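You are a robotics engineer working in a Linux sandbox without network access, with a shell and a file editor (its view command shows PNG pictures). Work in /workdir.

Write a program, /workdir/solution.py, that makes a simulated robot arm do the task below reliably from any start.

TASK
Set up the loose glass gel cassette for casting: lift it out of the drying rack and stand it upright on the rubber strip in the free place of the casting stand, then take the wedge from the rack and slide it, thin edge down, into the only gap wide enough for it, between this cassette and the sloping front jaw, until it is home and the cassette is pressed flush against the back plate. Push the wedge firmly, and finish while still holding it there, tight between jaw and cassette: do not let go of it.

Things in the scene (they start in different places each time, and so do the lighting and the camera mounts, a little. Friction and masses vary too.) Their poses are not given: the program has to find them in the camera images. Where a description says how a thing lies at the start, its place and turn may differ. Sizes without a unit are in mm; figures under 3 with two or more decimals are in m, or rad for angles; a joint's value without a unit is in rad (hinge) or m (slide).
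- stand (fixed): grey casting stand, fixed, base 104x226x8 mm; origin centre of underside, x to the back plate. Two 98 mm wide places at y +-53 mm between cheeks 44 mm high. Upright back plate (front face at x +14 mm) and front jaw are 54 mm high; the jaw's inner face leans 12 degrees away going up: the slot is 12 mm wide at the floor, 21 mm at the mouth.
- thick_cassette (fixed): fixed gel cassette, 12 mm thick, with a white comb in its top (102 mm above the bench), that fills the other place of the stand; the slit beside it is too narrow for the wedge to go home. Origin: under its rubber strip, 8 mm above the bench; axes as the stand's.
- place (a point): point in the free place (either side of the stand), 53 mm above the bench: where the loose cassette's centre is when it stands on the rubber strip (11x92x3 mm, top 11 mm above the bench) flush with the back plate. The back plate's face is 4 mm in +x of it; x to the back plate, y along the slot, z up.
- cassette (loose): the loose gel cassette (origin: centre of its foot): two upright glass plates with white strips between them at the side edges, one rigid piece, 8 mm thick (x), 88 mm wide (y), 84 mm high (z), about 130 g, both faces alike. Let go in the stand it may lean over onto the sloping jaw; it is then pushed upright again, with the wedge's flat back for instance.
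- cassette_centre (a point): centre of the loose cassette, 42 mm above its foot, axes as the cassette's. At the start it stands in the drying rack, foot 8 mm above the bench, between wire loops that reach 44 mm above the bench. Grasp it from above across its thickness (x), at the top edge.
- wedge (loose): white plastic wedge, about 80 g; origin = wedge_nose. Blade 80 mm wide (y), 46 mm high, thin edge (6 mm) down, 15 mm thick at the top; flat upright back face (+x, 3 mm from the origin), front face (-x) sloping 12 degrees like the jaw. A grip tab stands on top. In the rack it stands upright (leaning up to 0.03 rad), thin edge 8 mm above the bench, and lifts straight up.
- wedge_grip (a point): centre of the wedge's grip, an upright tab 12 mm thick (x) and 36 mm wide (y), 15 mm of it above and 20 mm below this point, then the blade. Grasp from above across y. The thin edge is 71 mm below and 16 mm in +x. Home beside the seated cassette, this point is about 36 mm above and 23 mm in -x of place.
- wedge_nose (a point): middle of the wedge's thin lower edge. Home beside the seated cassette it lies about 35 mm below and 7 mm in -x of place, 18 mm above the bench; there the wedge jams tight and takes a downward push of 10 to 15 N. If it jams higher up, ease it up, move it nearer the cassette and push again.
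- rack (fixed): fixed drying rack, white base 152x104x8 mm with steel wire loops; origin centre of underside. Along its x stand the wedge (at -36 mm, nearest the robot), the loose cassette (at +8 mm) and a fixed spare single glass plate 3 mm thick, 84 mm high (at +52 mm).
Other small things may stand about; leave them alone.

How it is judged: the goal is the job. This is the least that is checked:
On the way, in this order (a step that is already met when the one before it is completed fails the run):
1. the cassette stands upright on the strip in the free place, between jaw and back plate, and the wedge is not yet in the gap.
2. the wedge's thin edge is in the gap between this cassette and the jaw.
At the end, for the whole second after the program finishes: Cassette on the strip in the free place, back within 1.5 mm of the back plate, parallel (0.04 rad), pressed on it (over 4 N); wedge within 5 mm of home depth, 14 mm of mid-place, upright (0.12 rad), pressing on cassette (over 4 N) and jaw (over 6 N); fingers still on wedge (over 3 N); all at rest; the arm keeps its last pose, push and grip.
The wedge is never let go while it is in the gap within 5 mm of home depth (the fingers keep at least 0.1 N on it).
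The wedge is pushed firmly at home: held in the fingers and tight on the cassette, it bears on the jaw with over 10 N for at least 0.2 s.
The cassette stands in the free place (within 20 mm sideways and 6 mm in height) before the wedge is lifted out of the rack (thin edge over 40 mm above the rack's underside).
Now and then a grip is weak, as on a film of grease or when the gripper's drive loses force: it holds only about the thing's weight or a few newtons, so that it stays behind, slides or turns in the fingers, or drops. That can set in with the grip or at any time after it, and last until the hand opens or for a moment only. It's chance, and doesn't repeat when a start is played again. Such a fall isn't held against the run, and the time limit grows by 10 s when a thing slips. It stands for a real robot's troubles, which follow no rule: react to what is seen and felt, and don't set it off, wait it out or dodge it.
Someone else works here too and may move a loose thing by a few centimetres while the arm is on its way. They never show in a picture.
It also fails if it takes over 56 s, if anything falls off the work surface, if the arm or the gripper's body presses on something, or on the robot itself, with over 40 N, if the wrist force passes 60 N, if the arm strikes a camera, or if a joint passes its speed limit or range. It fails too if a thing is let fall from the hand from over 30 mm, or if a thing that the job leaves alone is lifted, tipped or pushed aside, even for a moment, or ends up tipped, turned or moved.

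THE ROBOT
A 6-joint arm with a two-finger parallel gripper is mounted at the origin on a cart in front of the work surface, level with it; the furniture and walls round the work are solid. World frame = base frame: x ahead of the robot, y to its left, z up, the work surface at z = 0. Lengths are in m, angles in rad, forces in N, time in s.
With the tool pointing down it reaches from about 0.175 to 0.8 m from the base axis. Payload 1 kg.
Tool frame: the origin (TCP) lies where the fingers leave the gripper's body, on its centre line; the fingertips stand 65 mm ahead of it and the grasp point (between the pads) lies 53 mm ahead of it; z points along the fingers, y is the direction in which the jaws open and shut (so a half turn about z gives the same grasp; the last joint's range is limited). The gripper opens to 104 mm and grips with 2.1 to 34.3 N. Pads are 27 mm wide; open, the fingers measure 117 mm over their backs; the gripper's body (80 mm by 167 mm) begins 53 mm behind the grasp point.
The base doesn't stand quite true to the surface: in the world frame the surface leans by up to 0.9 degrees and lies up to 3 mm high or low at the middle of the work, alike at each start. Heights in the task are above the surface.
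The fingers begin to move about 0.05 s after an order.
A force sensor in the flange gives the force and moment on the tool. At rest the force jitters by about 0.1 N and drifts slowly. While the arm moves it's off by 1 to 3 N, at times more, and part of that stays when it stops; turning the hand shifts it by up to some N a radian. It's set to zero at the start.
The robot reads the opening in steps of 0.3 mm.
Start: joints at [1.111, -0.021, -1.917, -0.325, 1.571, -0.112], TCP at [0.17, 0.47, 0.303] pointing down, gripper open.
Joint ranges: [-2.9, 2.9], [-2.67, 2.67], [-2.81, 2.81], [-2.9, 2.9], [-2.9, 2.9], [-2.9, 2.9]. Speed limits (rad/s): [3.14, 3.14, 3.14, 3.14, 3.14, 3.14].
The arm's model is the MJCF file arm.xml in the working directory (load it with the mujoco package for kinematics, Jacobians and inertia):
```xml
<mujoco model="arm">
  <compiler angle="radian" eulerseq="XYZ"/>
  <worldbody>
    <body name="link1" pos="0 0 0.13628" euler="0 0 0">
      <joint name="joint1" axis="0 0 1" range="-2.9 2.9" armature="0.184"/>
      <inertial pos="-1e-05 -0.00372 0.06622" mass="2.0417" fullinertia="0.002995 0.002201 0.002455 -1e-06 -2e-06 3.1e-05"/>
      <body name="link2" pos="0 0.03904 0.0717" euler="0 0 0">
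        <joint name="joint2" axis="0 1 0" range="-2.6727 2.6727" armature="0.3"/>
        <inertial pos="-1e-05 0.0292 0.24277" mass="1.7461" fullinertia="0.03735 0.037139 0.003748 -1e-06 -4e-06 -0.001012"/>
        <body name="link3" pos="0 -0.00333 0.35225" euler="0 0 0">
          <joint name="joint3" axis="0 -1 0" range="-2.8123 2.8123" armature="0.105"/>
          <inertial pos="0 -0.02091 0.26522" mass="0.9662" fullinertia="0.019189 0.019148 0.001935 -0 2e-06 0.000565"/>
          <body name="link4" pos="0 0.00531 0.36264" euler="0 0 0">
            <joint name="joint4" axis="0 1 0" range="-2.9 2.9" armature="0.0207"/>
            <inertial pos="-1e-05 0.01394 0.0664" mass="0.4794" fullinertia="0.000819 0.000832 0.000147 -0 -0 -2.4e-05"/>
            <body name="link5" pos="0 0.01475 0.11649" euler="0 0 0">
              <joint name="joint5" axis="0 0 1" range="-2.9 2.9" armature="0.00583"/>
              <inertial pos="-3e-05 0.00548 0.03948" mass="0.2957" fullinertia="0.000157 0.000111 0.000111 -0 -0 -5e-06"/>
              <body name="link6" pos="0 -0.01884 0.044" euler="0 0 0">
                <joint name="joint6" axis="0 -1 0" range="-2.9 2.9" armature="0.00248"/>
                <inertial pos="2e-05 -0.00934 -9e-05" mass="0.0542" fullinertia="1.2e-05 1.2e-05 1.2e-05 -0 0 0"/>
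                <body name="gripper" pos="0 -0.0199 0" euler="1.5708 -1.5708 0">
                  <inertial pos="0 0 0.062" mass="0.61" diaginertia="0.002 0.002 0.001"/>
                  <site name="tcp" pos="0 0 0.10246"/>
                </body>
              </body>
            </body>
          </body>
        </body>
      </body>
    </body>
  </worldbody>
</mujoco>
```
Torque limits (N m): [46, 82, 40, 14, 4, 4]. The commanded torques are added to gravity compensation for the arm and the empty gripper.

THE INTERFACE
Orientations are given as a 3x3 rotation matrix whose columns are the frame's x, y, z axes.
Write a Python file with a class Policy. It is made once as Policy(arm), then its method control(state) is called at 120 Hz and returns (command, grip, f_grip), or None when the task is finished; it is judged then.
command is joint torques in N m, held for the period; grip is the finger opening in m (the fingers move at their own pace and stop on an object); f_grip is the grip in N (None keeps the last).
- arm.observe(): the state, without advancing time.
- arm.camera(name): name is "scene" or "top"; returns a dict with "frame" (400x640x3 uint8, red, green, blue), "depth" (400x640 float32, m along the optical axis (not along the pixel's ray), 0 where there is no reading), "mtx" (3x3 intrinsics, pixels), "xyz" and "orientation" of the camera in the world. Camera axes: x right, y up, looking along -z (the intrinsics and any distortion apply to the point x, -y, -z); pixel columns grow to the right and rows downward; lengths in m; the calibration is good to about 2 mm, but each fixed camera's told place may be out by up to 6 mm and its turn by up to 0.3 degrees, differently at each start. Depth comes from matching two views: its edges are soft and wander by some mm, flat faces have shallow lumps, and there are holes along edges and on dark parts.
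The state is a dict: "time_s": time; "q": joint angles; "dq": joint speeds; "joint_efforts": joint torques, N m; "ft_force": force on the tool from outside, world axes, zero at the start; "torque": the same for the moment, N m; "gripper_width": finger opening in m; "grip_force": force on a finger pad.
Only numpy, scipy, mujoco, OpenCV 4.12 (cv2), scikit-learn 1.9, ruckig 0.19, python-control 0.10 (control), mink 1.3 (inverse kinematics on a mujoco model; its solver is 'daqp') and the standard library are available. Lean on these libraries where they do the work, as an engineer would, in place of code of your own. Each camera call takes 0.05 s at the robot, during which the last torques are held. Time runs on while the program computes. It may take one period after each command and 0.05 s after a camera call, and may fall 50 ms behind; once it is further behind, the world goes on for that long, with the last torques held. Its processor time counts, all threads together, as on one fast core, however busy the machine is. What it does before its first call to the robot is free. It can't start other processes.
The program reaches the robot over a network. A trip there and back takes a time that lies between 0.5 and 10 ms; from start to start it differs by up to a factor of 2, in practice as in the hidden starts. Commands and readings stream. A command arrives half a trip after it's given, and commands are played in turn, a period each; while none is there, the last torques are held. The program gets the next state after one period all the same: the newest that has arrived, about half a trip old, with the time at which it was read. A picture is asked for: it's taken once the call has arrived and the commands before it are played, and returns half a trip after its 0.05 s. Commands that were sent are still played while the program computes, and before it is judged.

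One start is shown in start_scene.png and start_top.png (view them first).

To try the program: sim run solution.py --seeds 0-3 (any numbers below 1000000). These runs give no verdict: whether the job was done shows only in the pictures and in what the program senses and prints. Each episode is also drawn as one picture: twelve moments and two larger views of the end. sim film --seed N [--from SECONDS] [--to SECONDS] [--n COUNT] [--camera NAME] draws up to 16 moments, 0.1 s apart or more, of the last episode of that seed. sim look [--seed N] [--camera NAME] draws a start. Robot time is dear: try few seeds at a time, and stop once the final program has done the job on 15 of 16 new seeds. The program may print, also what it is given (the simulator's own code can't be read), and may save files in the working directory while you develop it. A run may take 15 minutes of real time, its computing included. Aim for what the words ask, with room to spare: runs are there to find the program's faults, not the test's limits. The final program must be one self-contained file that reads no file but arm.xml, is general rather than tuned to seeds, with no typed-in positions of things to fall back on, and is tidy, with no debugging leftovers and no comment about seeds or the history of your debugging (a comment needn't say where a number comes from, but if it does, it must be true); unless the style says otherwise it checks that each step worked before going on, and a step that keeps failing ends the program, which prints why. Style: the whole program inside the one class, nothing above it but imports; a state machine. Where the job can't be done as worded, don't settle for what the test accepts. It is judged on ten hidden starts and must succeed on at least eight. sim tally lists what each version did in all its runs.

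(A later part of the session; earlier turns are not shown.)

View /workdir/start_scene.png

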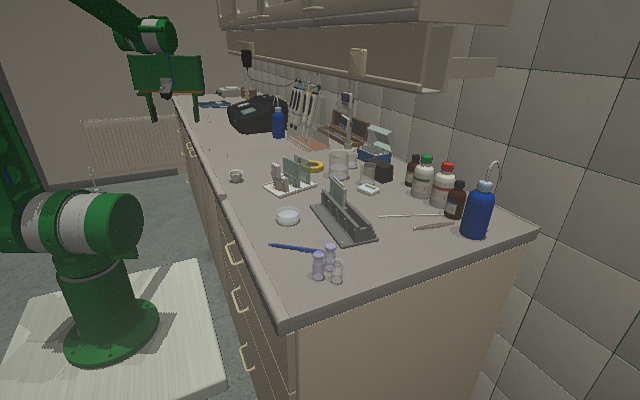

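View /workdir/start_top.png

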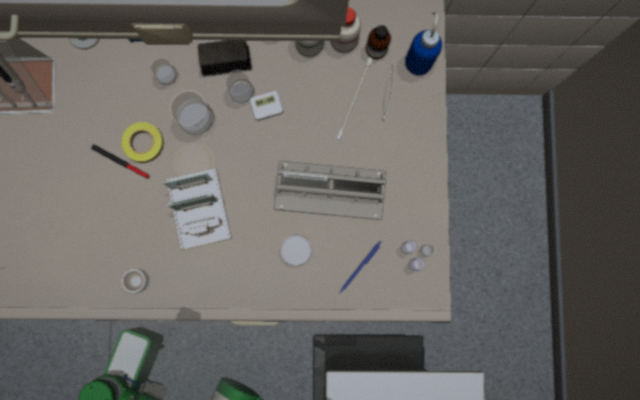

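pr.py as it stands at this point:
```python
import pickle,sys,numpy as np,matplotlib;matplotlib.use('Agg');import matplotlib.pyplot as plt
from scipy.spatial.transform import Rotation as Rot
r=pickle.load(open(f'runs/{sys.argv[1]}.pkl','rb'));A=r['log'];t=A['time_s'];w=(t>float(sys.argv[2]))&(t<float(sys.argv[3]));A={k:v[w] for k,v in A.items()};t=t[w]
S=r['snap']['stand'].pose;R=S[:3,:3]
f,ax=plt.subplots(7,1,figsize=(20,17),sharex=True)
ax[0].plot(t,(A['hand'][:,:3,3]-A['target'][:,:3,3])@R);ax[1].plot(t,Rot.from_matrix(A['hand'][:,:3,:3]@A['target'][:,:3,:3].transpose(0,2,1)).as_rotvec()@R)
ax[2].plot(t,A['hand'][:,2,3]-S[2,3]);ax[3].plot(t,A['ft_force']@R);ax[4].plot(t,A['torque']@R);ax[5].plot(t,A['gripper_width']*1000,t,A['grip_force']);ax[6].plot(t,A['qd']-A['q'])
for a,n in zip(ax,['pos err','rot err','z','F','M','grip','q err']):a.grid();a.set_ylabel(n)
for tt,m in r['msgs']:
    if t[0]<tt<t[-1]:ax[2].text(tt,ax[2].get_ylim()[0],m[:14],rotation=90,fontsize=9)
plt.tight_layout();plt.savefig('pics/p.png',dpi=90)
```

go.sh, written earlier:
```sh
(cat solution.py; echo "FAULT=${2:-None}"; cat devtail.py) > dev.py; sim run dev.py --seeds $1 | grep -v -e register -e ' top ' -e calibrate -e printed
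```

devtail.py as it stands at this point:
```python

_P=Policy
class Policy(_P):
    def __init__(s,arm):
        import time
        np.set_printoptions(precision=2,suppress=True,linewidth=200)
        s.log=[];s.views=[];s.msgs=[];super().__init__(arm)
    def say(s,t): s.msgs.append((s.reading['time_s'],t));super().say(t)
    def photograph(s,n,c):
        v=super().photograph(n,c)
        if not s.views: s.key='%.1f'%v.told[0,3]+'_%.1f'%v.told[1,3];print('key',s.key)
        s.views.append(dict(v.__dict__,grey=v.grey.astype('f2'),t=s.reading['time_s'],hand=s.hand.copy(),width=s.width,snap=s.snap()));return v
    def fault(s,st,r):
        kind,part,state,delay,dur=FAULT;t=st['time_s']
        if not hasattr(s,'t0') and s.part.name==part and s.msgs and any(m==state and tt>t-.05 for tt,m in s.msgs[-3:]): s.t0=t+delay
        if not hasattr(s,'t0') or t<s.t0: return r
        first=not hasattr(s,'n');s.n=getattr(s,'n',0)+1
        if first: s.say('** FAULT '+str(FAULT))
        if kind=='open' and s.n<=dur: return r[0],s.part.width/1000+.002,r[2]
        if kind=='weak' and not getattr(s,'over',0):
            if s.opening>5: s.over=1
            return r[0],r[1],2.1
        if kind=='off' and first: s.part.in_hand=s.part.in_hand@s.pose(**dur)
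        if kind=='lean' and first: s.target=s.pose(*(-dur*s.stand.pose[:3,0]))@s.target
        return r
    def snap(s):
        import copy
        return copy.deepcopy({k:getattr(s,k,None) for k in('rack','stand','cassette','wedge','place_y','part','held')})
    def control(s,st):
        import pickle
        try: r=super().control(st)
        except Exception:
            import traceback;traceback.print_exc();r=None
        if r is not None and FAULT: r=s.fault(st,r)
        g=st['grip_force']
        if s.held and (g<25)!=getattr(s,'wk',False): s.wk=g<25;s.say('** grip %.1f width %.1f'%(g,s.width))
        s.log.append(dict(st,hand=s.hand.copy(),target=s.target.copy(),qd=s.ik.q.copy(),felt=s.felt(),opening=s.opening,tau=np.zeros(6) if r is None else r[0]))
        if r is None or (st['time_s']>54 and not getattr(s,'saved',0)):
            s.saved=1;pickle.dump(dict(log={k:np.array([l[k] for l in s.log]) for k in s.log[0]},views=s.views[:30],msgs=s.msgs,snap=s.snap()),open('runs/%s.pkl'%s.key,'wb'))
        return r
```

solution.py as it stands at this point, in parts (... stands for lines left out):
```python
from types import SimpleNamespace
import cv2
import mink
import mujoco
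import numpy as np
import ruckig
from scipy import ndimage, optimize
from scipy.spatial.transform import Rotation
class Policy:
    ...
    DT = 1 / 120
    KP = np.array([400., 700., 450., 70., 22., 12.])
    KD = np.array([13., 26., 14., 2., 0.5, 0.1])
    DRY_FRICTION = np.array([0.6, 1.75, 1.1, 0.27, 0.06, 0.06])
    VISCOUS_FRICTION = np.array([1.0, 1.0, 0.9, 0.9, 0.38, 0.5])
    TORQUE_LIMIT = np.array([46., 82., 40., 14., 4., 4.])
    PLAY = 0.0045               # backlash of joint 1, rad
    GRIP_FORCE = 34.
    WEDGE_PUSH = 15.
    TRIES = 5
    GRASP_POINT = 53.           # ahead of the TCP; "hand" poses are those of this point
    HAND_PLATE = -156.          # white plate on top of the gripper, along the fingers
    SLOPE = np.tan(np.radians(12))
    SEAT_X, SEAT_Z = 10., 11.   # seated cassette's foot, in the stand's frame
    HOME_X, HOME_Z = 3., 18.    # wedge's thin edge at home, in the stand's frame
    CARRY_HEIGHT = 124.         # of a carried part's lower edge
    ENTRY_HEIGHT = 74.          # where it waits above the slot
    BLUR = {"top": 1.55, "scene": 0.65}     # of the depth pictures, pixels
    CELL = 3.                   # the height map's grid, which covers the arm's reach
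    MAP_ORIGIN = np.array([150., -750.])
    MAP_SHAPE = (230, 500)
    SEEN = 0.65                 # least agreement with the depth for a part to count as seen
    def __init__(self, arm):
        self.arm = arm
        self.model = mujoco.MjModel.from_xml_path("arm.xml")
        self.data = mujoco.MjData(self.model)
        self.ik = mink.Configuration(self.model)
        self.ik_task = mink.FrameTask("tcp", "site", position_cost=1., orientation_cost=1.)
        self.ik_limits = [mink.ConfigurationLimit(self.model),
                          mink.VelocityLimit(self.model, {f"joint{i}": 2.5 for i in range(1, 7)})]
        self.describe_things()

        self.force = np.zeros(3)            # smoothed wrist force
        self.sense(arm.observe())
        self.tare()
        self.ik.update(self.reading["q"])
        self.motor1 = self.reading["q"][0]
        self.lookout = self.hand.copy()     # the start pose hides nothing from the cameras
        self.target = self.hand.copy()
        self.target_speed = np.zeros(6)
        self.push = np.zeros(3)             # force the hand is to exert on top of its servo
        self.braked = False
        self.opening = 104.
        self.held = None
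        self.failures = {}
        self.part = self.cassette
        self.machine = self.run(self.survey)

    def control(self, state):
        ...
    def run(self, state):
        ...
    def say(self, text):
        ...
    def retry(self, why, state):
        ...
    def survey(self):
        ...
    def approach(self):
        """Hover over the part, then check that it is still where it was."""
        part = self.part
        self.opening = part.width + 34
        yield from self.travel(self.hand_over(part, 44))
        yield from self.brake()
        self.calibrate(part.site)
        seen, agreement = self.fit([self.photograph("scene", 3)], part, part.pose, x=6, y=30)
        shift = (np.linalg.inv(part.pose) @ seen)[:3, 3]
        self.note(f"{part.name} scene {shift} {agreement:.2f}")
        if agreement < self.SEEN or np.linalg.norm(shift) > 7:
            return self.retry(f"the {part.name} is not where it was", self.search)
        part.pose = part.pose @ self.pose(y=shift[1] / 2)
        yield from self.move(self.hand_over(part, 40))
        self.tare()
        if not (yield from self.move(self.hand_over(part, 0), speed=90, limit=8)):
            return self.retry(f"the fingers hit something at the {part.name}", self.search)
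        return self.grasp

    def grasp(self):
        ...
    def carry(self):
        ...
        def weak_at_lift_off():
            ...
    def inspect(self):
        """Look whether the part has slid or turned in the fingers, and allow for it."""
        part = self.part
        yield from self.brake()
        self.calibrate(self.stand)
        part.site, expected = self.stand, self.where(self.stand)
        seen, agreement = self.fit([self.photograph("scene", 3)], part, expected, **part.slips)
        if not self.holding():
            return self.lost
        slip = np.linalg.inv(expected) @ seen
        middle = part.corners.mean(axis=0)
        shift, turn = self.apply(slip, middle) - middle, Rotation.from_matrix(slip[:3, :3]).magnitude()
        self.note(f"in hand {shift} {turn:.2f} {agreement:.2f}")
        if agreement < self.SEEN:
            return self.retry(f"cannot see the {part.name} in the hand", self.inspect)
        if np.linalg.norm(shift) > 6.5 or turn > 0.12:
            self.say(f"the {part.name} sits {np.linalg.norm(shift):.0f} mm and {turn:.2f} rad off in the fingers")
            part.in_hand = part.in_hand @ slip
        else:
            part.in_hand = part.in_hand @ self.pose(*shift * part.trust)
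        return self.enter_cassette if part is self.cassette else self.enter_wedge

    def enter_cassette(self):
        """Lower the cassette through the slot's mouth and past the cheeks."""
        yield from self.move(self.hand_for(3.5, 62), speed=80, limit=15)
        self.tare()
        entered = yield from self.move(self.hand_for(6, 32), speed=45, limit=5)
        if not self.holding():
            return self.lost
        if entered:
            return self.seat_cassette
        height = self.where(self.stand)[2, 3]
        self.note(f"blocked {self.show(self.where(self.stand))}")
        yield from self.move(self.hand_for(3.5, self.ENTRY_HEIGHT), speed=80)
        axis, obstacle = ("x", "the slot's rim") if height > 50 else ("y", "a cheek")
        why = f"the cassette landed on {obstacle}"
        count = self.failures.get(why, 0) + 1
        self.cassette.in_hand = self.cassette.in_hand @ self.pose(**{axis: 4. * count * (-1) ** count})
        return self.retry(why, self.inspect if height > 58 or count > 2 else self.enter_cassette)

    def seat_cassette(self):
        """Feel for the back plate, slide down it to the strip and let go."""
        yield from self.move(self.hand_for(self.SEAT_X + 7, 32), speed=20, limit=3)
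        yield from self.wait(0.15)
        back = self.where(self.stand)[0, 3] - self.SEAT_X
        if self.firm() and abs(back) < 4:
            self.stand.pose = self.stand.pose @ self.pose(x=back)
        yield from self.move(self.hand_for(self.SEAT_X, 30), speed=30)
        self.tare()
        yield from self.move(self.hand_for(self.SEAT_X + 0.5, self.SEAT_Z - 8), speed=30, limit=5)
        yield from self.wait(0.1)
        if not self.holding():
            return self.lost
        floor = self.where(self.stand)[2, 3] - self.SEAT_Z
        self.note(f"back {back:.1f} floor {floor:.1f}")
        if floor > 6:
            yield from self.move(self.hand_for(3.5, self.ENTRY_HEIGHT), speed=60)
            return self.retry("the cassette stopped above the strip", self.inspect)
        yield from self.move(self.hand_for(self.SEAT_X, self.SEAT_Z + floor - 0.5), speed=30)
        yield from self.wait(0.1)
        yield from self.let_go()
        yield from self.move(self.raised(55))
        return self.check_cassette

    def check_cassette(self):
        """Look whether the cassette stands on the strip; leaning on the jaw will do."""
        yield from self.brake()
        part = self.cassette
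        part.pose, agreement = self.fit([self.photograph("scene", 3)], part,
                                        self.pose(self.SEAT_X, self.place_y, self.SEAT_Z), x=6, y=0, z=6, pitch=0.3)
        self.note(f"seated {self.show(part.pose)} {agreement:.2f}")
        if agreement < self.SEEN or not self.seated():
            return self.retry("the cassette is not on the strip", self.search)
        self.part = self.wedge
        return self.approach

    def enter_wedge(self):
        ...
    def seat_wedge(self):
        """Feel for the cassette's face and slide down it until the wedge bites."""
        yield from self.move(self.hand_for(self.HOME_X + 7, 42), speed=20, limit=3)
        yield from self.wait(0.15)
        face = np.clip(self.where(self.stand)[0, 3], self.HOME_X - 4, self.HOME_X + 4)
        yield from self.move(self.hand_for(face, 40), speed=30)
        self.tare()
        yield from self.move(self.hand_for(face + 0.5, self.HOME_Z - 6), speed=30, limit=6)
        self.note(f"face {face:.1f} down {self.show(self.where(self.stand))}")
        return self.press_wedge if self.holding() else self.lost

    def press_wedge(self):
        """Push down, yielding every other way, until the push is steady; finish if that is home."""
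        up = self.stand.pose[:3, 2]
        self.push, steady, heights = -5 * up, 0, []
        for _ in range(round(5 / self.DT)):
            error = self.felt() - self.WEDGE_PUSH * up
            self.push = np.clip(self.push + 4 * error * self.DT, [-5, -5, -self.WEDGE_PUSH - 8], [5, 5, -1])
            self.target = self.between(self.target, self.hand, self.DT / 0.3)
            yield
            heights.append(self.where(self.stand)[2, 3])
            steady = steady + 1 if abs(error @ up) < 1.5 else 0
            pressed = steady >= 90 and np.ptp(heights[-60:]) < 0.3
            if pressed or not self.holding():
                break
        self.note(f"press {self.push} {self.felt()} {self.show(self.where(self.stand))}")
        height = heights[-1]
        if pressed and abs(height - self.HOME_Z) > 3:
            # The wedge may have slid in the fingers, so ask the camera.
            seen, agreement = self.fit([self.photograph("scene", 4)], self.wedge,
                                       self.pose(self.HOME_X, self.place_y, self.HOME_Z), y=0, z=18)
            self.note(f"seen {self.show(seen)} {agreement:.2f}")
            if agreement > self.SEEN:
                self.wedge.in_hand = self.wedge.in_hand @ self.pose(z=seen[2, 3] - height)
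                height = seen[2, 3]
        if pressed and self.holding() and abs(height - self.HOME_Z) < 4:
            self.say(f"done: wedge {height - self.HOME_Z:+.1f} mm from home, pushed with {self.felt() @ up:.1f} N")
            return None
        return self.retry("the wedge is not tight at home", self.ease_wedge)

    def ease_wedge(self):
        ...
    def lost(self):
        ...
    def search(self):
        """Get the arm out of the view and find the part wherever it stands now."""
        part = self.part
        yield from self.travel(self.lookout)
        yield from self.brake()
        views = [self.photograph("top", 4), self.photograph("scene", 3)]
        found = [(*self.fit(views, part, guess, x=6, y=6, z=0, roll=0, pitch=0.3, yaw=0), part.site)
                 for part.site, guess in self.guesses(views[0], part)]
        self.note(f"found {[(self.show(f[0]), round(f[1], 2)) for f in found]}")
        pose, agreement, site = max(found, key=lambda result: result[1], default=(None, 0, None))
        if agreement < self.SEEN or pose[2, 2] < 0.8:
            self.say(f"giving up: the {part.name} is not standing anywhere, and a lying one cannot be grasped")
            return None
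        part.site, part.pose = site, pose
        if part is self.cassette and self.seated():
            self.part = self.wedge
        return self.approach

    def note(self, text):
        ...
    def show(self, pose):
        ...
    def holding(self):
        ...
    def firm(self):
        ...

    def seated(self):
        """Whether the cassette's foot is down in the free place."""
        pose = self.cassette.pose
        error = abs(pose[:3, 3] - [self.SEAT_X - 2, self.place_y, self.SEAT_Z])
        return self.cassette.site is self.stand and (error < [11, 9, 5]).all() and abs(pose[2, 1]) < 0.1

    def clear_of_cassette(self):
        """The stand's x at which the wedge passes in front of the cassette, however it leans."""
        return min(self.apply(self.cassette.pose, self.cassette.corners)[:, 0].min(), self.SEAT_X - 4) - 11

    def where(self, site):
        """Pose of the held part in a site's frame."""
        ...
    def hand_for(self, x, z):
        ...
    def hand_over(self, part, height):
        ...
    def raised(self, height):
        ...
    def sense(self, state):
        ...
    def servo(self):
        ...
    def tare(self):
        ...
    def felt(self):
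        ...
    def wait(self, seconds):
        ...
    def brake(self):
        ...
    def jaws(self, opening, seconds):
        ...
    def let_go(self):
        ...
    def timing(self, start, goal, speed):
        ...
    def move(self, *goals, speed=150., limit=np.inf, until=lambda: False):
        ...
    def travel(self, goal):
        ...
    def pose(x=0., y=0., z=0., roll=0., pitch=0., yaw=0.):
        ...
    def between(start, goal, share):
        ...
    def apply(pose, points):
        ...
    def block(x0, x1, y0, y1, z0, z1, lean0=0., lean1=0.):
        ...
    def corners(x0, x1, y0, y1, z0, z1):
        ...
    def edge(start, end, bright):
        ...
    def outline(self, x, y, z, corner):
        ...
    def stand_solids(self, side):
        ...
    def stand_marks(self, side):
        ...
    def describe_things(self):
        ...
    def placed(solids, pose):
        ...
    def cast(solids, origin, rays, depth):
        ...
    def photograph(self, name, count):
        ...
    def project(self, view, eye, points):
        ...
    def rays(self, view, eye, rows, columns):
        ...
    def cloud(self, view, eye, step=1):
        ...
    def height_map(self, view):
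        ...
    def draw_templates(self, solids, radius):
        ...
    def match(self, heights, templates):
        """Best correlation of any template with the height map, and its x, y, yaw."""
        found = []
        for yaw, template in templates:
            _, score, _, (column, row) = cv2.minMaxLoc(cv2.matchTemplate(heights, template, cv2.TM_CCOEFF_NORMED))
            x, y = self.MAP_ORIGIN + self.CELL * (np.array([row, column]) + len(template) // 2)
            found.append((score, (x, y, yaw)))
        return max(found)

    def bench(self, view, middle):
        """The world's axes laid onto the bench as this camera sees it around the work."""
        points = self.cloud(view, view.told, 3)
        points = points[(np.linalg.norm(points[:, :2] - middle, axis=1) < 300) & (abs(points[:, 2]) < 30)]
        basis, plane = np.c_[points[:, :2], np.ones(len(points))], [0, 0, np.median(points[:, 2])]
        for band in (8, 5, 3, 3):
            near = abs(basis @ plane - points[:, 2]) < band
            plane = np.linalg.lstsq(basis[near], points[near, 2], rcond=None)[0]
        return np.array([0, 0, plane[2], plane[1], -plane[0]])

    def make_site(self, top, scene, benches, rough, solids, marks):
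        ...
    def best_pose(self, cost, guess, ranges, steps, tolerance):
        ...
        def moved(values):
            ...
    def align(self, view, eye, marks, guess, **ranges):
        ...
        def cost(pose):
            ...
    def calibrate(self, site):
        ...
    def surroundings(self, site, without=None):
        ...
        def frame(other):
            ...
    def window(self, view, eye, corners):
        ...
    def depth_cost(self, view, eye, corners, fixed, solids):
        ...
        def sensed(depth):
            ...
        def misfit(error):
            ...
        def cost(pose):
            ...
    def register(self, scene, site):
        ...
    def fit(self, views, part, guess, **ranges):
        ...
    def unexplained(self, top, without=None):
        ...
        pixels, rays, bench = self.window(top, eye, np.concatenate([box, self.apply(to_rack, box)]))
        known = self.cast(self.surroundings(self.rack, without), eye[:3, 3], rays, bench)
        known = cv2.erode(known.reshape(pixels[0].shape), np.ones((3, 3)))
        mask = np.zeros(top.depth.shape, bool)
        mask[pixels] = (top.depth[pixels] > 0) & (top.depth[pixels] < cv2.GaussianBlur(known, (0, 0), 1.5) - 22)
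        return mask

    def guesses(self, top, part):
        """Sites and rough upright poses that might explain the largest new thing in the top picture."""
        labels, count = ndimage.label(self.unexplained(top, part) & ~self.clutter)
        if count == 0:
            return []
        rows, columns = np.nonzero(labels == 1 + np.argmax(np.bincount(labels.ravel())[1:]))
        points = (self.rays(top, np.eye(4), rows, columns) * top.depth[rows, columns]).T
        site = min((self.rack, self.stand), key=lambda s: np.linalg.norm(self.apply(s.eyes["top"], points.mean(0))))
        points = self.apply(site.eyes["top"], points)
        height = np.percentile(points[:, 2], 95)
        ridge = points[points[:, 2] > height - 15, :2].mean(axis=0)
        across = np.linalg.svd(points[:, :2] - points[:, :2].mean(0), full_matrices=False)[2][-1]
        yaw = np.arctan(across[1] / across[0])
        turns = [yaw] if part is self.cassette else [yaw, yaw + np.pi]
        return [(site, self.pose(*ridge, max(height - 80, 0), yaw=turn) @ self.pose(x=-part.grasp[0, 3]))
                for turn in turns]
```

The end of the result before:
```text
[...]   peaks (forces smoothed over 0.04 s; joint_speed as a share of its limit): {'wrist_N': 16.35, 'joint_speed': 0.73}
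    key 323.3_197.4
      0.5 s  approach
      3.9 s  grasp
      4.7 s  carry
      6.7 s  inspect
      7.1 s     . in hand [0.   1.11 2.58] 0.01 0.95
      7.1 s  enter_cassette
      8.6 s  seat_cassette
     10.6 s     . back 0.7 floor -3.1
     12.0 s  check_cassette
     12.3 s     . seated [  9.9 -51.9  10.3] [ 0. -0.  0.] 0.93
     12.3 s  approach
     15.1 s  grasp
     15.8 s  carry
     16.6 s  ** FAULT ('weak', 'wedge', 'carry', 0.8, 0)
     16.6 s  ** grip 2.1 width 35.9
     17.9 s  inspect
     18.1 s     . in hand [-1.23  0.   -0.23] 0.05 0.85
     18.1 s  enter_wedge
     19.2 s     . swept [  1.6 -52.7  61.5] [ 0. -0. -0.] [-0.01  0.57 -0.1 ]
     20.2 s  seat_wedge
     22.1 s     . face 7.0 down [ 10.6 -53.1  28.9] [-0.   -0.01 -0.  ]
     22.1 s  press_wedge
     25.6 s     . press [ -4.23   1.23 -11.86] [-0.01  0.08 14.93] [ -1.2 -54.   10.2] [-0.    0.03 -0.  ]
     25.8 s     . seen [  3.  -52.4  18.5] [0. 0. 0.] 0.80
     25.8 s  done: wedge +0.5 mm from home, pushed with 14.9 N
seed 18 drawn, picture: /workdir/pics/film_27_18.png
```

```bash
cd /workdir; python -c "
import cv2,numpy as np
ims=[]
for f in ('23_14','25_16','26_17','27_18'):
    a=cv2.imread(f'pics/film_{f}.png')[675:]
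    ims.append(np.hstack([cv2.resize(a[130:290,120:470],None,fx=3,fy=3,interpolation=cv2.INTER_CUBIC),cv2.resize(a[150:310,790:1040],None,fx=3,fy=3,interpolation=cv2.INTER_CUBIC)]))
cv2.imwrite('pics/z.png',np.vstack(ims))
"; python pr.py 323.3_197.4 15 30
```

View /workdir/pics/z.png

View /workdir/pics/p.png

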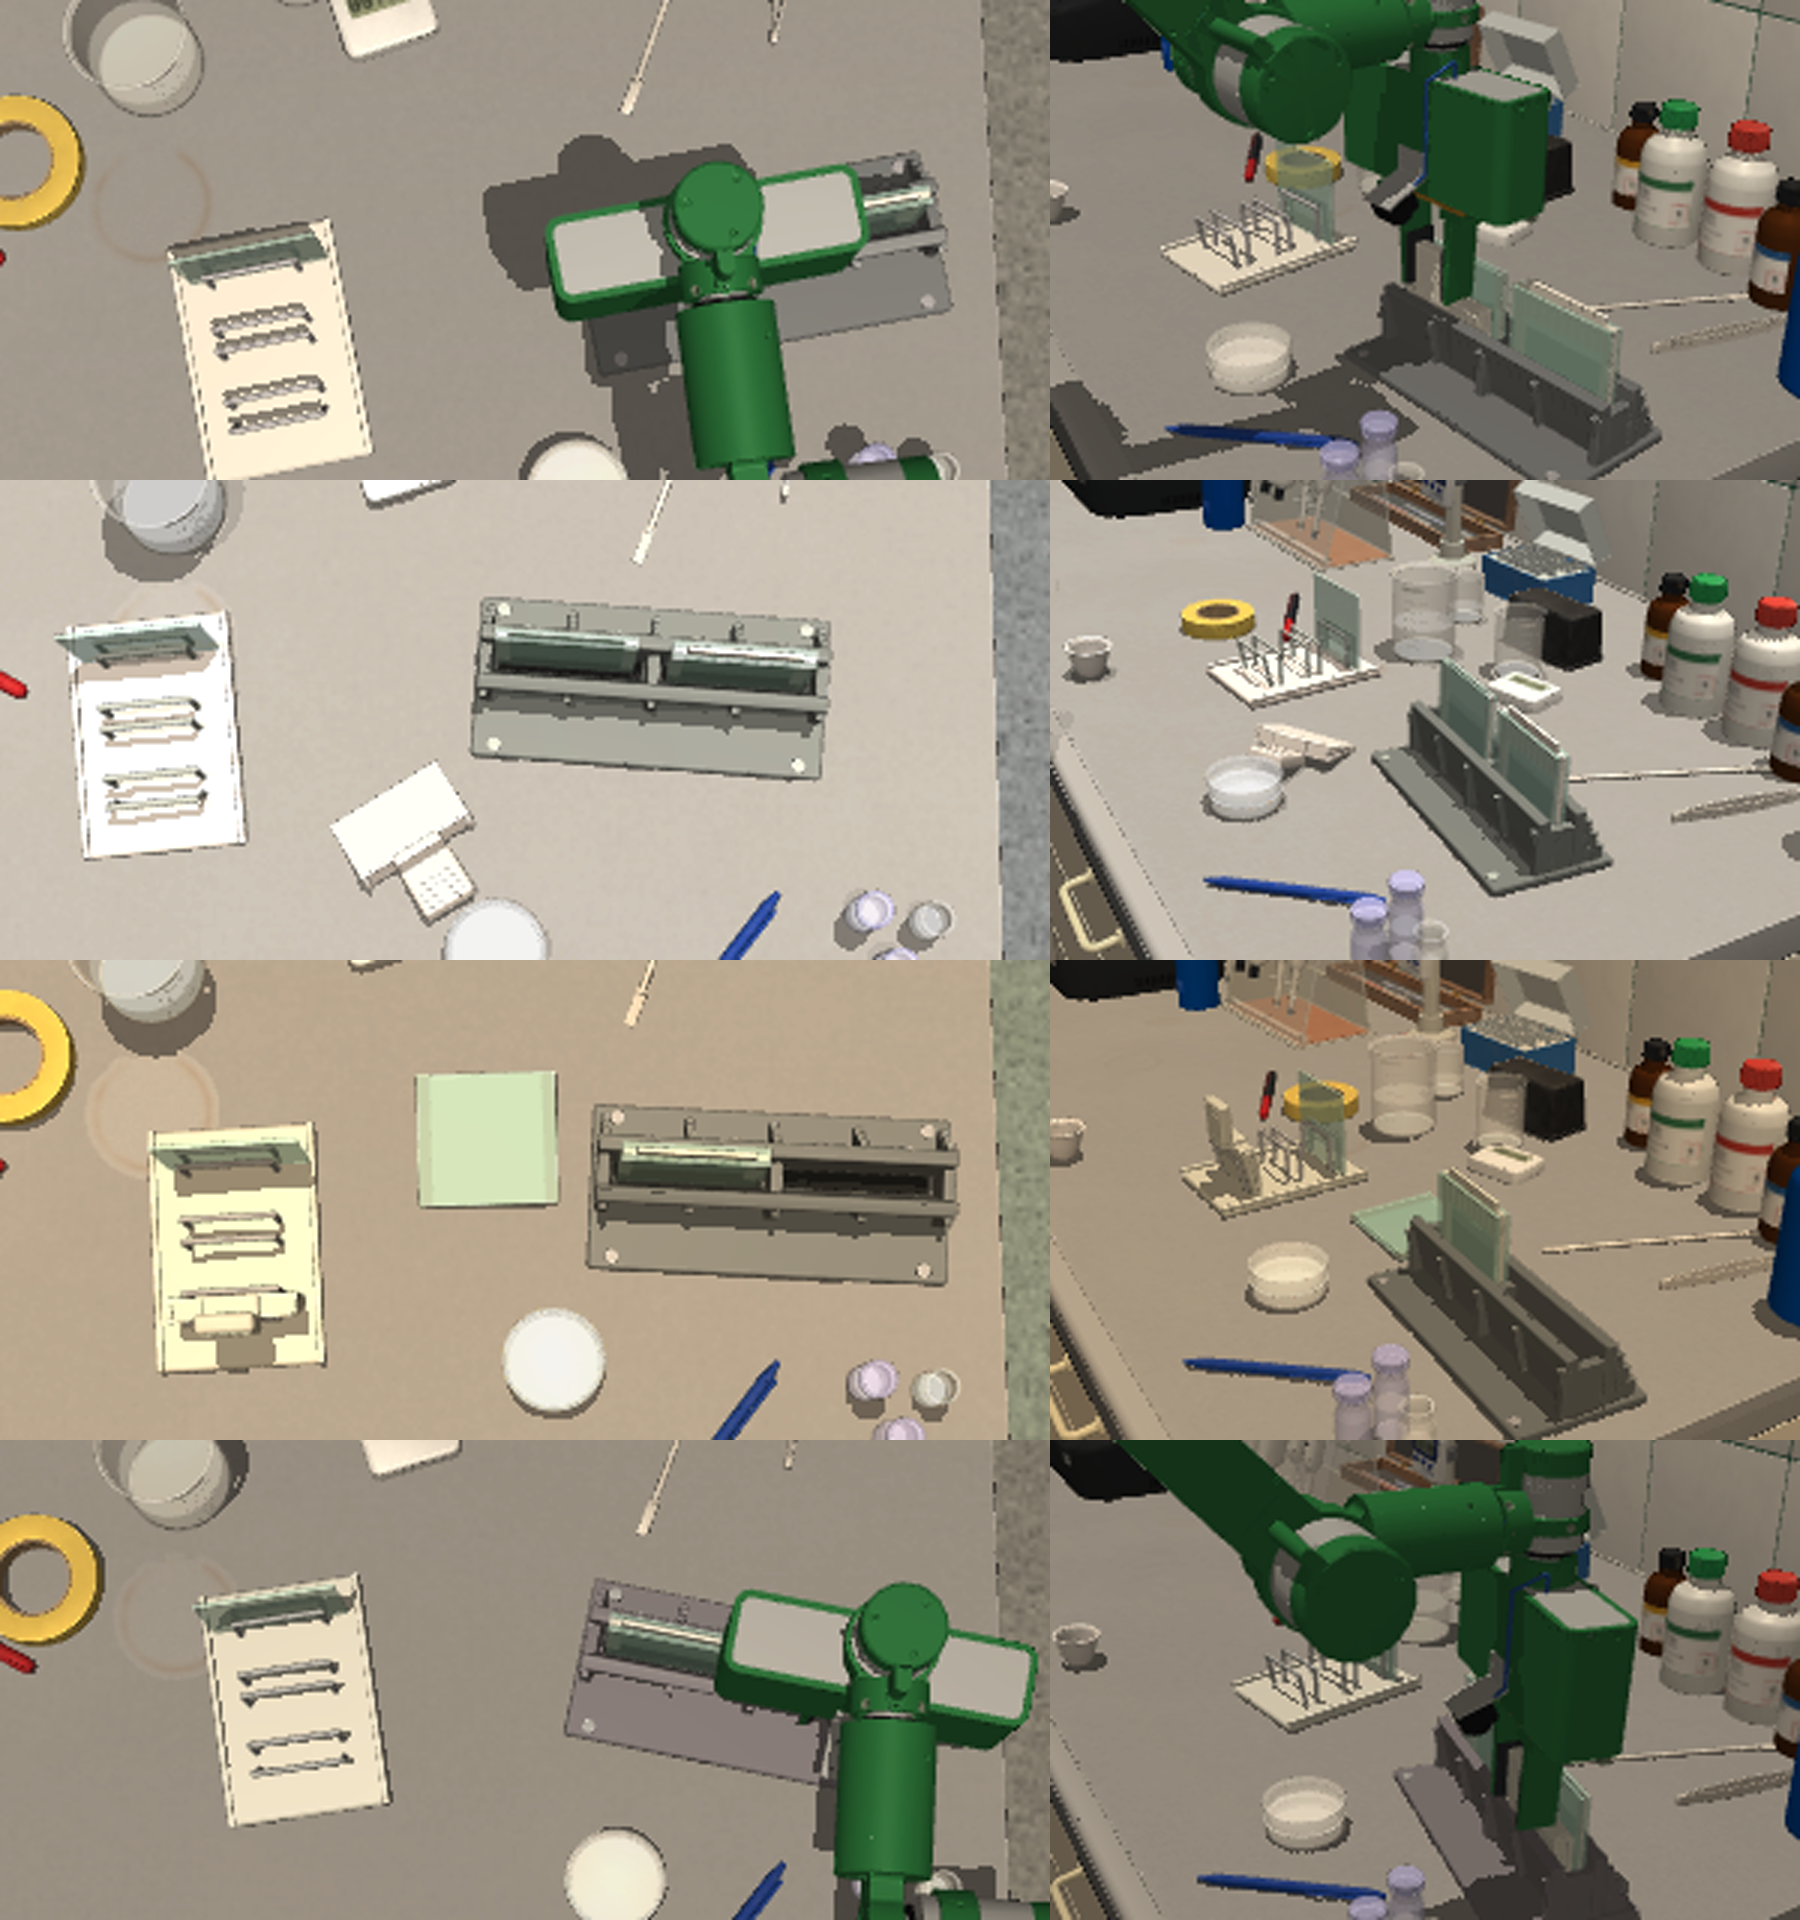

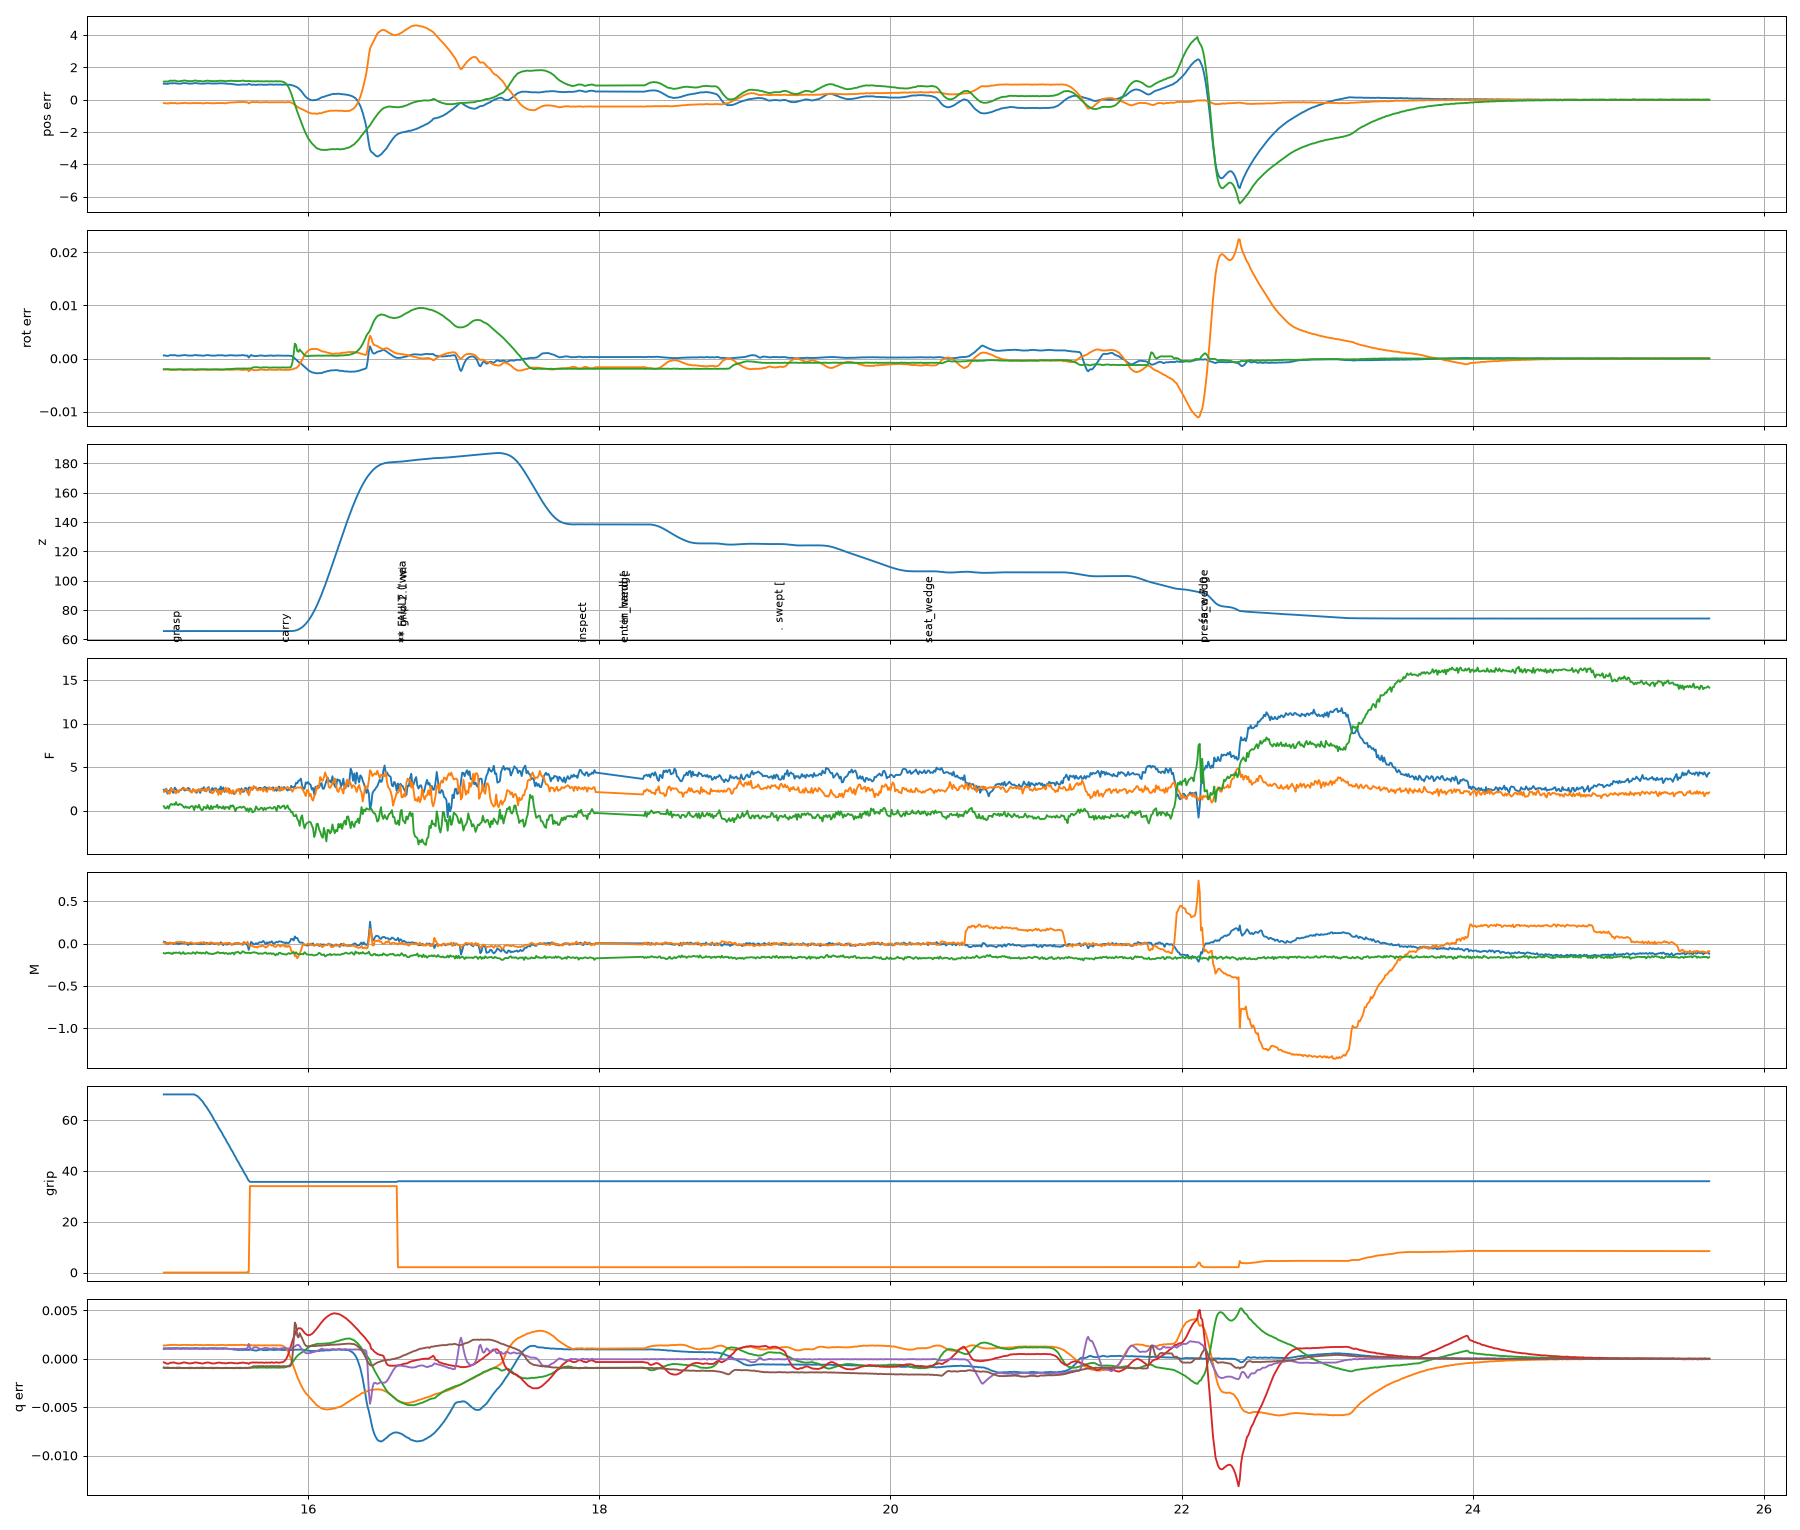

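```bash
cd /workdir; python - <<'E'
s=open('solution.py').read()
def sub(a,b,new):
    global s
    i=s.index(a);j=s.index(b,i) if b else len(s);s=s[:i]+new+s[j:]
def rep(a,b):
    global s
    assert s.count(a)==1,a
    s=s.replace(a,b)
sub('        seen, agreement = self.fit([self.photograph("scene", 3)], part, part.pose, x=6, y=30)','        yield from self.move(self.hand_over(part, 40))','''        scene = self.photograph("scene", 3)
        if part is self.wedge and not self.see_cassette_seated(scene):
            self.part = self.cassette
            return self.retry("the cassette has left the strip", self.search)
        seen, agreement = self.fit([scene], part, part.pose, x=6, y=30)
        shift = (np.linalg.inv(part.pose) @ seen)[:3, 3]
        self.note(f"{part.name} scene {shift} {agreement:.2f}")
        just_found, self.just_found = self.just_found, False
        if agreement > self.SEEN and np.linalg.norm(shift) < 7:
            part.pose = part.pose @ self.pose(y=shift[1] / 2)
        elif agreement > self.SEEN or not just_found:
            return self.retry(f"the {part.name} is not where it was", self.search)
''')
rep("        self.failures = {}\n","        self.just_found = False\n        self.failures = {}\n")
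rep('''            return self.retry(f"cannot see the {part.name} in the hand", self.inspect)
        if np''','''            self.say(f"cannot see the {part.name} clearly in the hand; going on by feel")
        elif np''')
sub('        count = self.failures.get(why, 0) + 1\n','    def seat_cassette','''        count = self.failures.get(why, 0)      # look again first, then try either side in turn
        self.cassette.in_hand = self.cassette.in_hand @ self.pose(**{axis: 4. * count * (-1) ** count})
        return self.retry(why, self.inspect)

''')
rep("self.SEAT_Z - 8)","self.SEAT_Z - 9)")
sub('        part = self.cassette\n        part.pose, agreement','            return self.retry("the cassette is not on','''        if not self.see_cassette_seated(self.photograph("scene", 3)):
''')
sub('        yield from self.move(self.hand_for(self.HOME_X + 7, 42)','        yield from self.move(self.hand_for(face, 40)','''        face = self.HOME_X
        if self.firm():     # in a weak grip the wedge would only turn
            yield from self.move(self.hand_for(face + 7, 42), speed=20, limit=3, until=lambda: not self.firm())
            yield from self.wait(0.15)
            touch = self.where(self.stand)[0, 3]
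            if self.firm() and touch < face + 5:
                face = touch
''')
rep('"""Push down, yielding every other way, until the push is steady; finish if that is home."""','"""Push straight down until the push is steady and the wedge at rest; finish if that is home."""')
rep("self.target = self.between(self.target, self.hand, self.DT / 0.3)","self.target = self.raised(up @ (self.hand - self.target)[:3, 3] * self.DT / 0.3)")
sub('        found = [(*self.fit(views','    def note','''        found = []
        for part.site, guess in self.guesses(views[0], part):
            pose, agreement = self.fit(views, part, guess, x=6, y=6, z=0, roll=0, pitch=0.3, yaw=0)
            self.note(f"found {self.show(pose)} {agreement:.2f}")
            if agreement > self.SEEN and pose[2, 2] > 0.85 and pose[2, 3] > -5:
                found.append((agreement, part.site, pose))
        if not found:
            self.say(f"giving up: the {part.name} is not standing anywhere, and I cannot pick it up lying")
            return None
        _, part.site, part.pose = max(found, key=lambda result: result[0])
        top_edge = self.apply(part.pose, np.array([0, 0, 84]))
        if part is self.cassette and self.seated() and abs(top_edge[0] - self.SEAT_X) < 3:
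            self.part = self.wedge
        self.just_found = True
        return self.approach

''')
rep('''    def clear_of_cassette''','''    def see_cassette_seated(self, scene):
        """Measure how the cassette stands in the free place; False if it does not."""
        part = self.cassette
        part.pose, agreement = self.fit([scene], part, self.pose(self.SEAT_X, self.place_y, self.SEAT_Z),
                                        x=12, y=0, z=6, pitch=0.3)
        self.note(f"seated {self.show(part.pose)} {agreement:.2f}")
        return agreement > self.SEEN and self.seated()

    def clear_of_cassette''')
sub('    def guesses',None,'''    def guesses(self, top, part):
        """Sites and rough upright poses for the part at the largest new things in the top picture."""
        labels, _ = ndimage.label(self.unexplained(top, part) & ~self.clutter)
        areas = np.bincount(labels.ravel())[1:]
        for blob in np.argsort(-areas)[:3]:
            if areas[blob] < 40:
                break
            rows, columns = np.nonzero(labels == blob + 1)
            points = (self.rays(top, np.eye(4), rows, columns) * top.depth[rows, columns]).T
            site = min((self.rack, self.stand),
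                       key=lambda s: np.linalg.norm(self.apply(s.eyes["top"], points.mean(axis=0))))
            points = self.apply(site.eyes["top"], points)
            height = np.percentile(points[:, 2], 95)
            ridge = points[points[:, 2] > height - 15, :2].mean(axis=0)
            across = np.linalg.svd(points[:, :2] - points[:, :2].mean(axis=0), full_matrices=False)[2][-1]
            yaw = np.arctan(across[1] / across[0])
            for turn in [yaw] if part is self.cassette else [yaw, yaw + np.pi]:
                yield site, self.pose(*ridge, max(height - 80, 0), yaw=turn) @ self.pose(x=-part.grasp[0, 3])
''')
open('solution.py','w').write(s)
s=open('devtail.py').read()
s=s.replace("        if kind=='lean'","        if kind=='moved' and first: s.part.pose=s.part.pose@s.pose(**dur)\n        if kind=='lean'")
s=s.replace("    def snap(s):","""    def let_go(s):
        yield from super().let_go()
        if FAULT and FAULT[0]=='tip' and s.part is s.cassette and s.part.site is s.stand and not hasattr(s,'tipped'):
            s.tipped=1;b=s.target.copy();g=s.pose(*(-33*s.stand.pose[:3,0]))@s.raised(20);s.opening=60
            yield from s.move(s.raised(20),speed=60);yield from s.move(s.pose(*(-6*s.stand.pose[:3,0]))@g,speed=40);yield from s.wait(.3)
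    def snap(s):""")
open('devtail.py','w').write(s)
E
f(){ sh go.sh $1 "$2" | grep -v -e survey -e '1 run'; }
f 19 "('tip','x','x',0,0)"; f 20 "('open','cassette','enter_cassette',0.5,30)"; f 21 "('weak','wedge','carry',0.05,0)"; f 22 "('weak','wedge','inspect',0.0,0)"; f 23 "('open','wedge','carry',0.22,30)"
```

```text
seed 19: ran (27.52 s, 0.63 s of it while the program computed)
  peaks (forces smoothed over 0.04 s; joint_speed as a share of its limit): {'wrist_N': 15.12, 'joint_speed': 0.68}
    key 333.8_200.2
      0.5 s  approach
      2.8 s     . cassette scene [0.72 1.36 0.  ] 0.89
      3.9 s  grasp
      4.6 s  carry
      6.6 s  inspect
      7.0 s     . in hand [ 0.   -1.3   1.75] 0.00 0.93
      7.0 s  enter_cassette
      8.5 s  seat_cassette
     10.4 s     . back 0.6 floor -1.4
     14.0 s  check_cassette
     14.3 s     . seated [ 11.3 -53.7  11. ] [ 0.   -0.32  0.  ] 0.95
     14.3 s  approach
     16.2 s     . seated [ 11.1 -53.4  11.5] [ 0.   -0.32  0.  ] 0.93
     16.2 s     . wedge scene [-1.08  0.71  0.  ] 0.92
     17.2 s  grasp
     17.9 s  carry
     19.9 s  inspect
     20.2 s     . in hand [ 0.12 -0.    0.32] 0.03 0.87
     20.2 s  enter_wedge
     21.9 s     . swept [  1.4 -52.8  61.3] [-0. -0. -0.] [-0.11  0.04 -0.85]
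     22.9 s  seat_wedge
     24.7 s     . face 3.2 down [  4.  -52.7  18.7] [ 0. -0. -0.]
     24.7 s  press_wedge
     26.2 s     . press [  5.     0.92 -18.95] [ 0.5   0.17 15.09] [  3.9 -52.5  18.4] [ 0.  0. -0.]
     26.2 s  done: wedge +0.4 mm from home, pushed with 15.1 N
seed 19 drawn, picture: /workdir/pics/film_28_19.png
seed 20: ran (34.78 s, 0.95 s of it while the program computed)
  peaks (forces smoothed over 0.04 s; joint_speed as a share of its limit): {'wrist_N': 15.65, 'joint_speed': 0.68}
    key 358.8_216.0
      0.5 s  approach
      2.7 s     . cassette scene [ 0.05 -0.27  0.  ] 0.93
      3.8 s  grasp
      4.6 s  carry
      6.8 s  inspect
      7.1 s     . in hand [-0.   -0.02  2.75] 0.00 0.93
      7.1 s  enter_cassette
      7.4 s  ** FAULT ('open', 'cassette', 'enter_cassette', 0.5, 30)
      7.4 s  ** grip 0.3 width 8.1
      8.7 s  lost
      8.7 s  the cassette slipped out of the fingers
      8.7 s  search
     11.5 s     . found [  7.2 -49.2  11.2] [-0.   -0.03  0.03] 0.88
     11.5 s  approach
     14.0 s     . cassette scene [0.81 0.47 0.  ] 0.94
     15.0 s  grasp
     15.7 s  carry
     15.7 s  ** grip 33.8 width 7.8
     16.8 s  inspect
     17.1 s     . in hand [ 0.   -0.93  1.22] 0.01 0.94
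     17.1 s  enter_cassette
     18.6 s  seat_cassette
     20.5 s     . back -0.4 floor 0.1
     21.9 s  check_cassette
     22.2 s     . seated [ 10.  -52.4  10.4] [0. 0. 0.] 0.95
     22.2 s  approach
     24.0 s     . seated [ 10.2 -52.   10.5] [0. 0. 0.] 0.96
     24.0 s     . wedge scene [0.59 1.14 0.  ] 0.91
     25.0 s  grasp
     25.8 s  carry
     27.9 s  inspect
     28.2 s     . in hand [-0.13  0.    1.82] 0.03 0.94
     28.2 s  enter_wedge
     29.3 s     . swept [  1.7 -53.3  61.6] [ 0. -0. -0.] [ 0.    0.07 -0.79]
     30.3 s  seat_wedge
     32.1 s     . face 2.9 down [  3.6 -53.2  18.5] [-0.   -0.   -0.01]
     32.1 s  press_wedge
     33.5 s     . press [  5.    -1.91 -18.68] [ 0.74  0.09 14.89] [  3.6 -53.2  18.3] [-0.   -0.   -0.01]
     33.5 s  done: wedge +0.3 mm from home, pushed with 14.9 N
seed 20 drawn, picture: /workdir/pics/film_29_20.png
seed 21: ran (27.99 s, 0.59 s of it while the program computed)
  peaks (forces smoothed over 0.04 s; joint_speed as a share of its limit): {'wrist_N': 14.16, 'joint_speed': 0.66}
    key 351.4_198.7
      0.5 s  approach
      2.7 s     . cassette scene [1.76 2.57 0.  ] 0.95
      3.8 s  grasp
      4.6 s  carry
      6.5 s  inspect
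      6.8 s     . in hand [0.   3.33 1.94] 0.02 0.94
      6.8 s  enter_cassette
      8.3 s  seat_cassette
     10.2 s     . back -0.6 floor -0.9
     11.7 s  check_cassette
     12.0 s     . seated [10.3 55.6  9.2] [ 0.   -0.01  0.  ] 0.95
     12.0 s  approach
     13.8 s     . seated [ 9.9 55.8 10.1] [ 0.   -0.01  0.  ] 0.93
     13.8 s     . wedge scene [-0.09 -1.83  0.  ] 0.88
     14.8 s  grasp
     15.6 s  carry
     15.6 s  ** FAULT ('weak', 'wedge', 'carry', 0.05, 0)
     15.6 s  ** grip 2.0 width 35.9
     16.6 s  the wedge did not come out cleanly
     16.6 s  approach
     17.4 s     . seated [ 9.4 56.2  9.6] [0.   0.01 0.  ] 0.95
     17.4 s     . wedge scene [-0.25 -1.56  0.  ] 0.89
     18.4 s  grasp
     19.1 s  carry
     19.1 s  ** grip 34.0 width 35.7
     21.0 s  inspect
     21.3 s     . in hand [-3.11 -0.    2.11] 0.02 0.91
     21.3 s  enter_wedge
     22.4 s     . swept [ 1.5 53.2 61.4] [ 0. -0. -0.] [-0.31  0.14 -1.01]
     23.4 s  seat_wedge
     25.2 s     . face 3.2 down [ 3.9 54.2 20.2] [ 0. -0. -0.]
     25.2 s  press_wedge
     26.7 s     . press [  5.     0.37 -19.89] [ 1.73  0.14 14.78] [ 3.9 54.2 19.8] [ 0. -0. -0.]
     26.7 s  done: wedge +1.8 mm from home, pushed with 14.8 N
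seed 21 drawn, picture: /workdir/pics/film_30_21.png
seed 22: ran (24.28 s, 0.76 s of it while the program computed)
  peaks (forces smoothed over 0.04 s; joint_speed as a share of its limit): {'wrist_N': 17.01, 'joint_speed': 0.65}
    key 354.8_201.9
      0.5 s  approach
      3.0 s     . cassette scene [ 0.94 -0.68  0.  ] 0.94
      3.9 s  grasp
      4.7 s  carry
      6.6 s  inspect
      6.9 s     . in hand [-0.   -2.72  0.24] 0.01 0.96
      6.9 s  enter_cassette
      8.5 s  seat_cassette
     10.3 s     . back -0.1 floor 0.3
     11.7 s  check_cassette
     12.0 s     . seated [10.3 51.8 10.9] [ 0.   -0.01  0.  ] 0.97
     12.0 s  approach
     13.9 s     . seated [12.1 51.8 11.5] [ 0.   -0.03  0.  ] 0.98
     13.9 s     . wedge scene [-0.69  0.63  0.  ] 0.92
     15.0 s  grasp
     15.7 s  carry
     17.6 s  inspect
     17.6 s  ** FAULT ('weak', 'wedge', 'inspect', 0.0, 0)
     17.6 s  ** grip 2.0 width 35.9
     17.9 s     . in hand [-0.09 -0.   -0.42] 0.03 0.95
     17.9 s  enter_wedge
     18.9 s     . swept [ 1.5 52.5 61.3] [-0. -0. -0.] [-0.74 -0.04 -0.67]
     20.0 s  seat_wedge
     21.5 s     . face 3.0 down [ 6.6 52.3 16.1] [-0.   -0.01 -0.  ]
     21.5 s  press_wedge
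     22.8 s     . press [  1.29  -1.28 -17.57] [ 0.02 -0.07 15.04] [ 3.3 52.2 12.5] [-0.  0. -0.]
     23.0 s     . seen [ 3.  51.7 18.5] [0. 0. 0.] 0.95
     23.0 s  done: wedge +0.5 mm from home, pushed with 15.1 N
seed 22 drawn, picture: /workdir/pics/film_31_22.png
seed 23: ran (30.65 s, 0.8 s of it while the program computed)
  peaks (forces smoothed over 0.04 s; joint_speed as a share of its limit): {'wrist_N': 14.06, 'joint_speed': 0.66}
    key 335.7_210.1
      0.5 s  approach
      2.8 s     . cassette scene [0.4  0.12 0.  ] 0.92
      3.8 s  grasp
      4.5 s  carry
      6.3 s  inspect
      6.7 s     . in hand [-0.   -0.54  1.48] 0.02 0.91
      6.7 s  enter_cassette
      8.2 s  seat_cassette
     10.1 s     . back -1.0 floor 0.1
     11.6 s  check_cassette
     11.9 s     . seated [10.2 55.5 12.2] [ 0.   -0.01  0.  ] 0.96
     11.9 s  approach
     13.8 s     . seated [ 9.2 55.6 11.3] [0. 0. 0.] 0.96
     13.8 s     . wedge scene [-0.98 -2.31  0.  ] 0.89
     14.7 s  grasp
     15.5 s  carry
     15.7 s  ** FAULT ('open', 'wedge', 'carry', 0.22, 30)
     15.8 s  ** grip 1.0 width 36.2
     16.2 s  lost
     16.2 s  the wedge slipped out of the fingers
     16.2 s  search
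     18.0 s     . found [-36.2   6.2   5.7] [ 0.03 -0.01 -0.05] 0.79
     18.0 s     . found [-30.5   7.3   5.8] [-0.75 -0.02  3.05] 0.54
     18.0 s  approach
     20.0 s     . seated [ 9.4 55.1 11.6] [ 0. -0.  0.] 0.96
     20.0 s     . wedge scene [ 0.28  0.39 -0.  ] 0.90
     21.0 s  grasp
     21.8 s  carry
     21.8 s  ** grip 33.8 width 35.9
     23.6 s  inspect
     23.9 s     . in hand [-0.18  0.    2.87] 0.01 0.85
     23.9 s  enter_wedge
     24.9 s     . swept [ 1.4 53.2 61.3] [ 0. -0. -0.] [-0.56  0.1   0.29]
     25.9 s  seat_wedge
     27.6 s     . face 2.0 down [ 3.5 53.7 21.7] [ 0.01 -0.   -0.03]
     27.6 s  press_wedge
     29.4 s     . press [  5.    -0.86 -23.  ] [ 4.97  0.13 14.65] [ 3.8 53.1 18.7] [ 0.01  0.   -0.04]
     29.4 s  done: wedge +0.7 mm from home, pushed with 14.7 N
seed 23 drawn, picture: /workdir/pics/film_32_23.png
```

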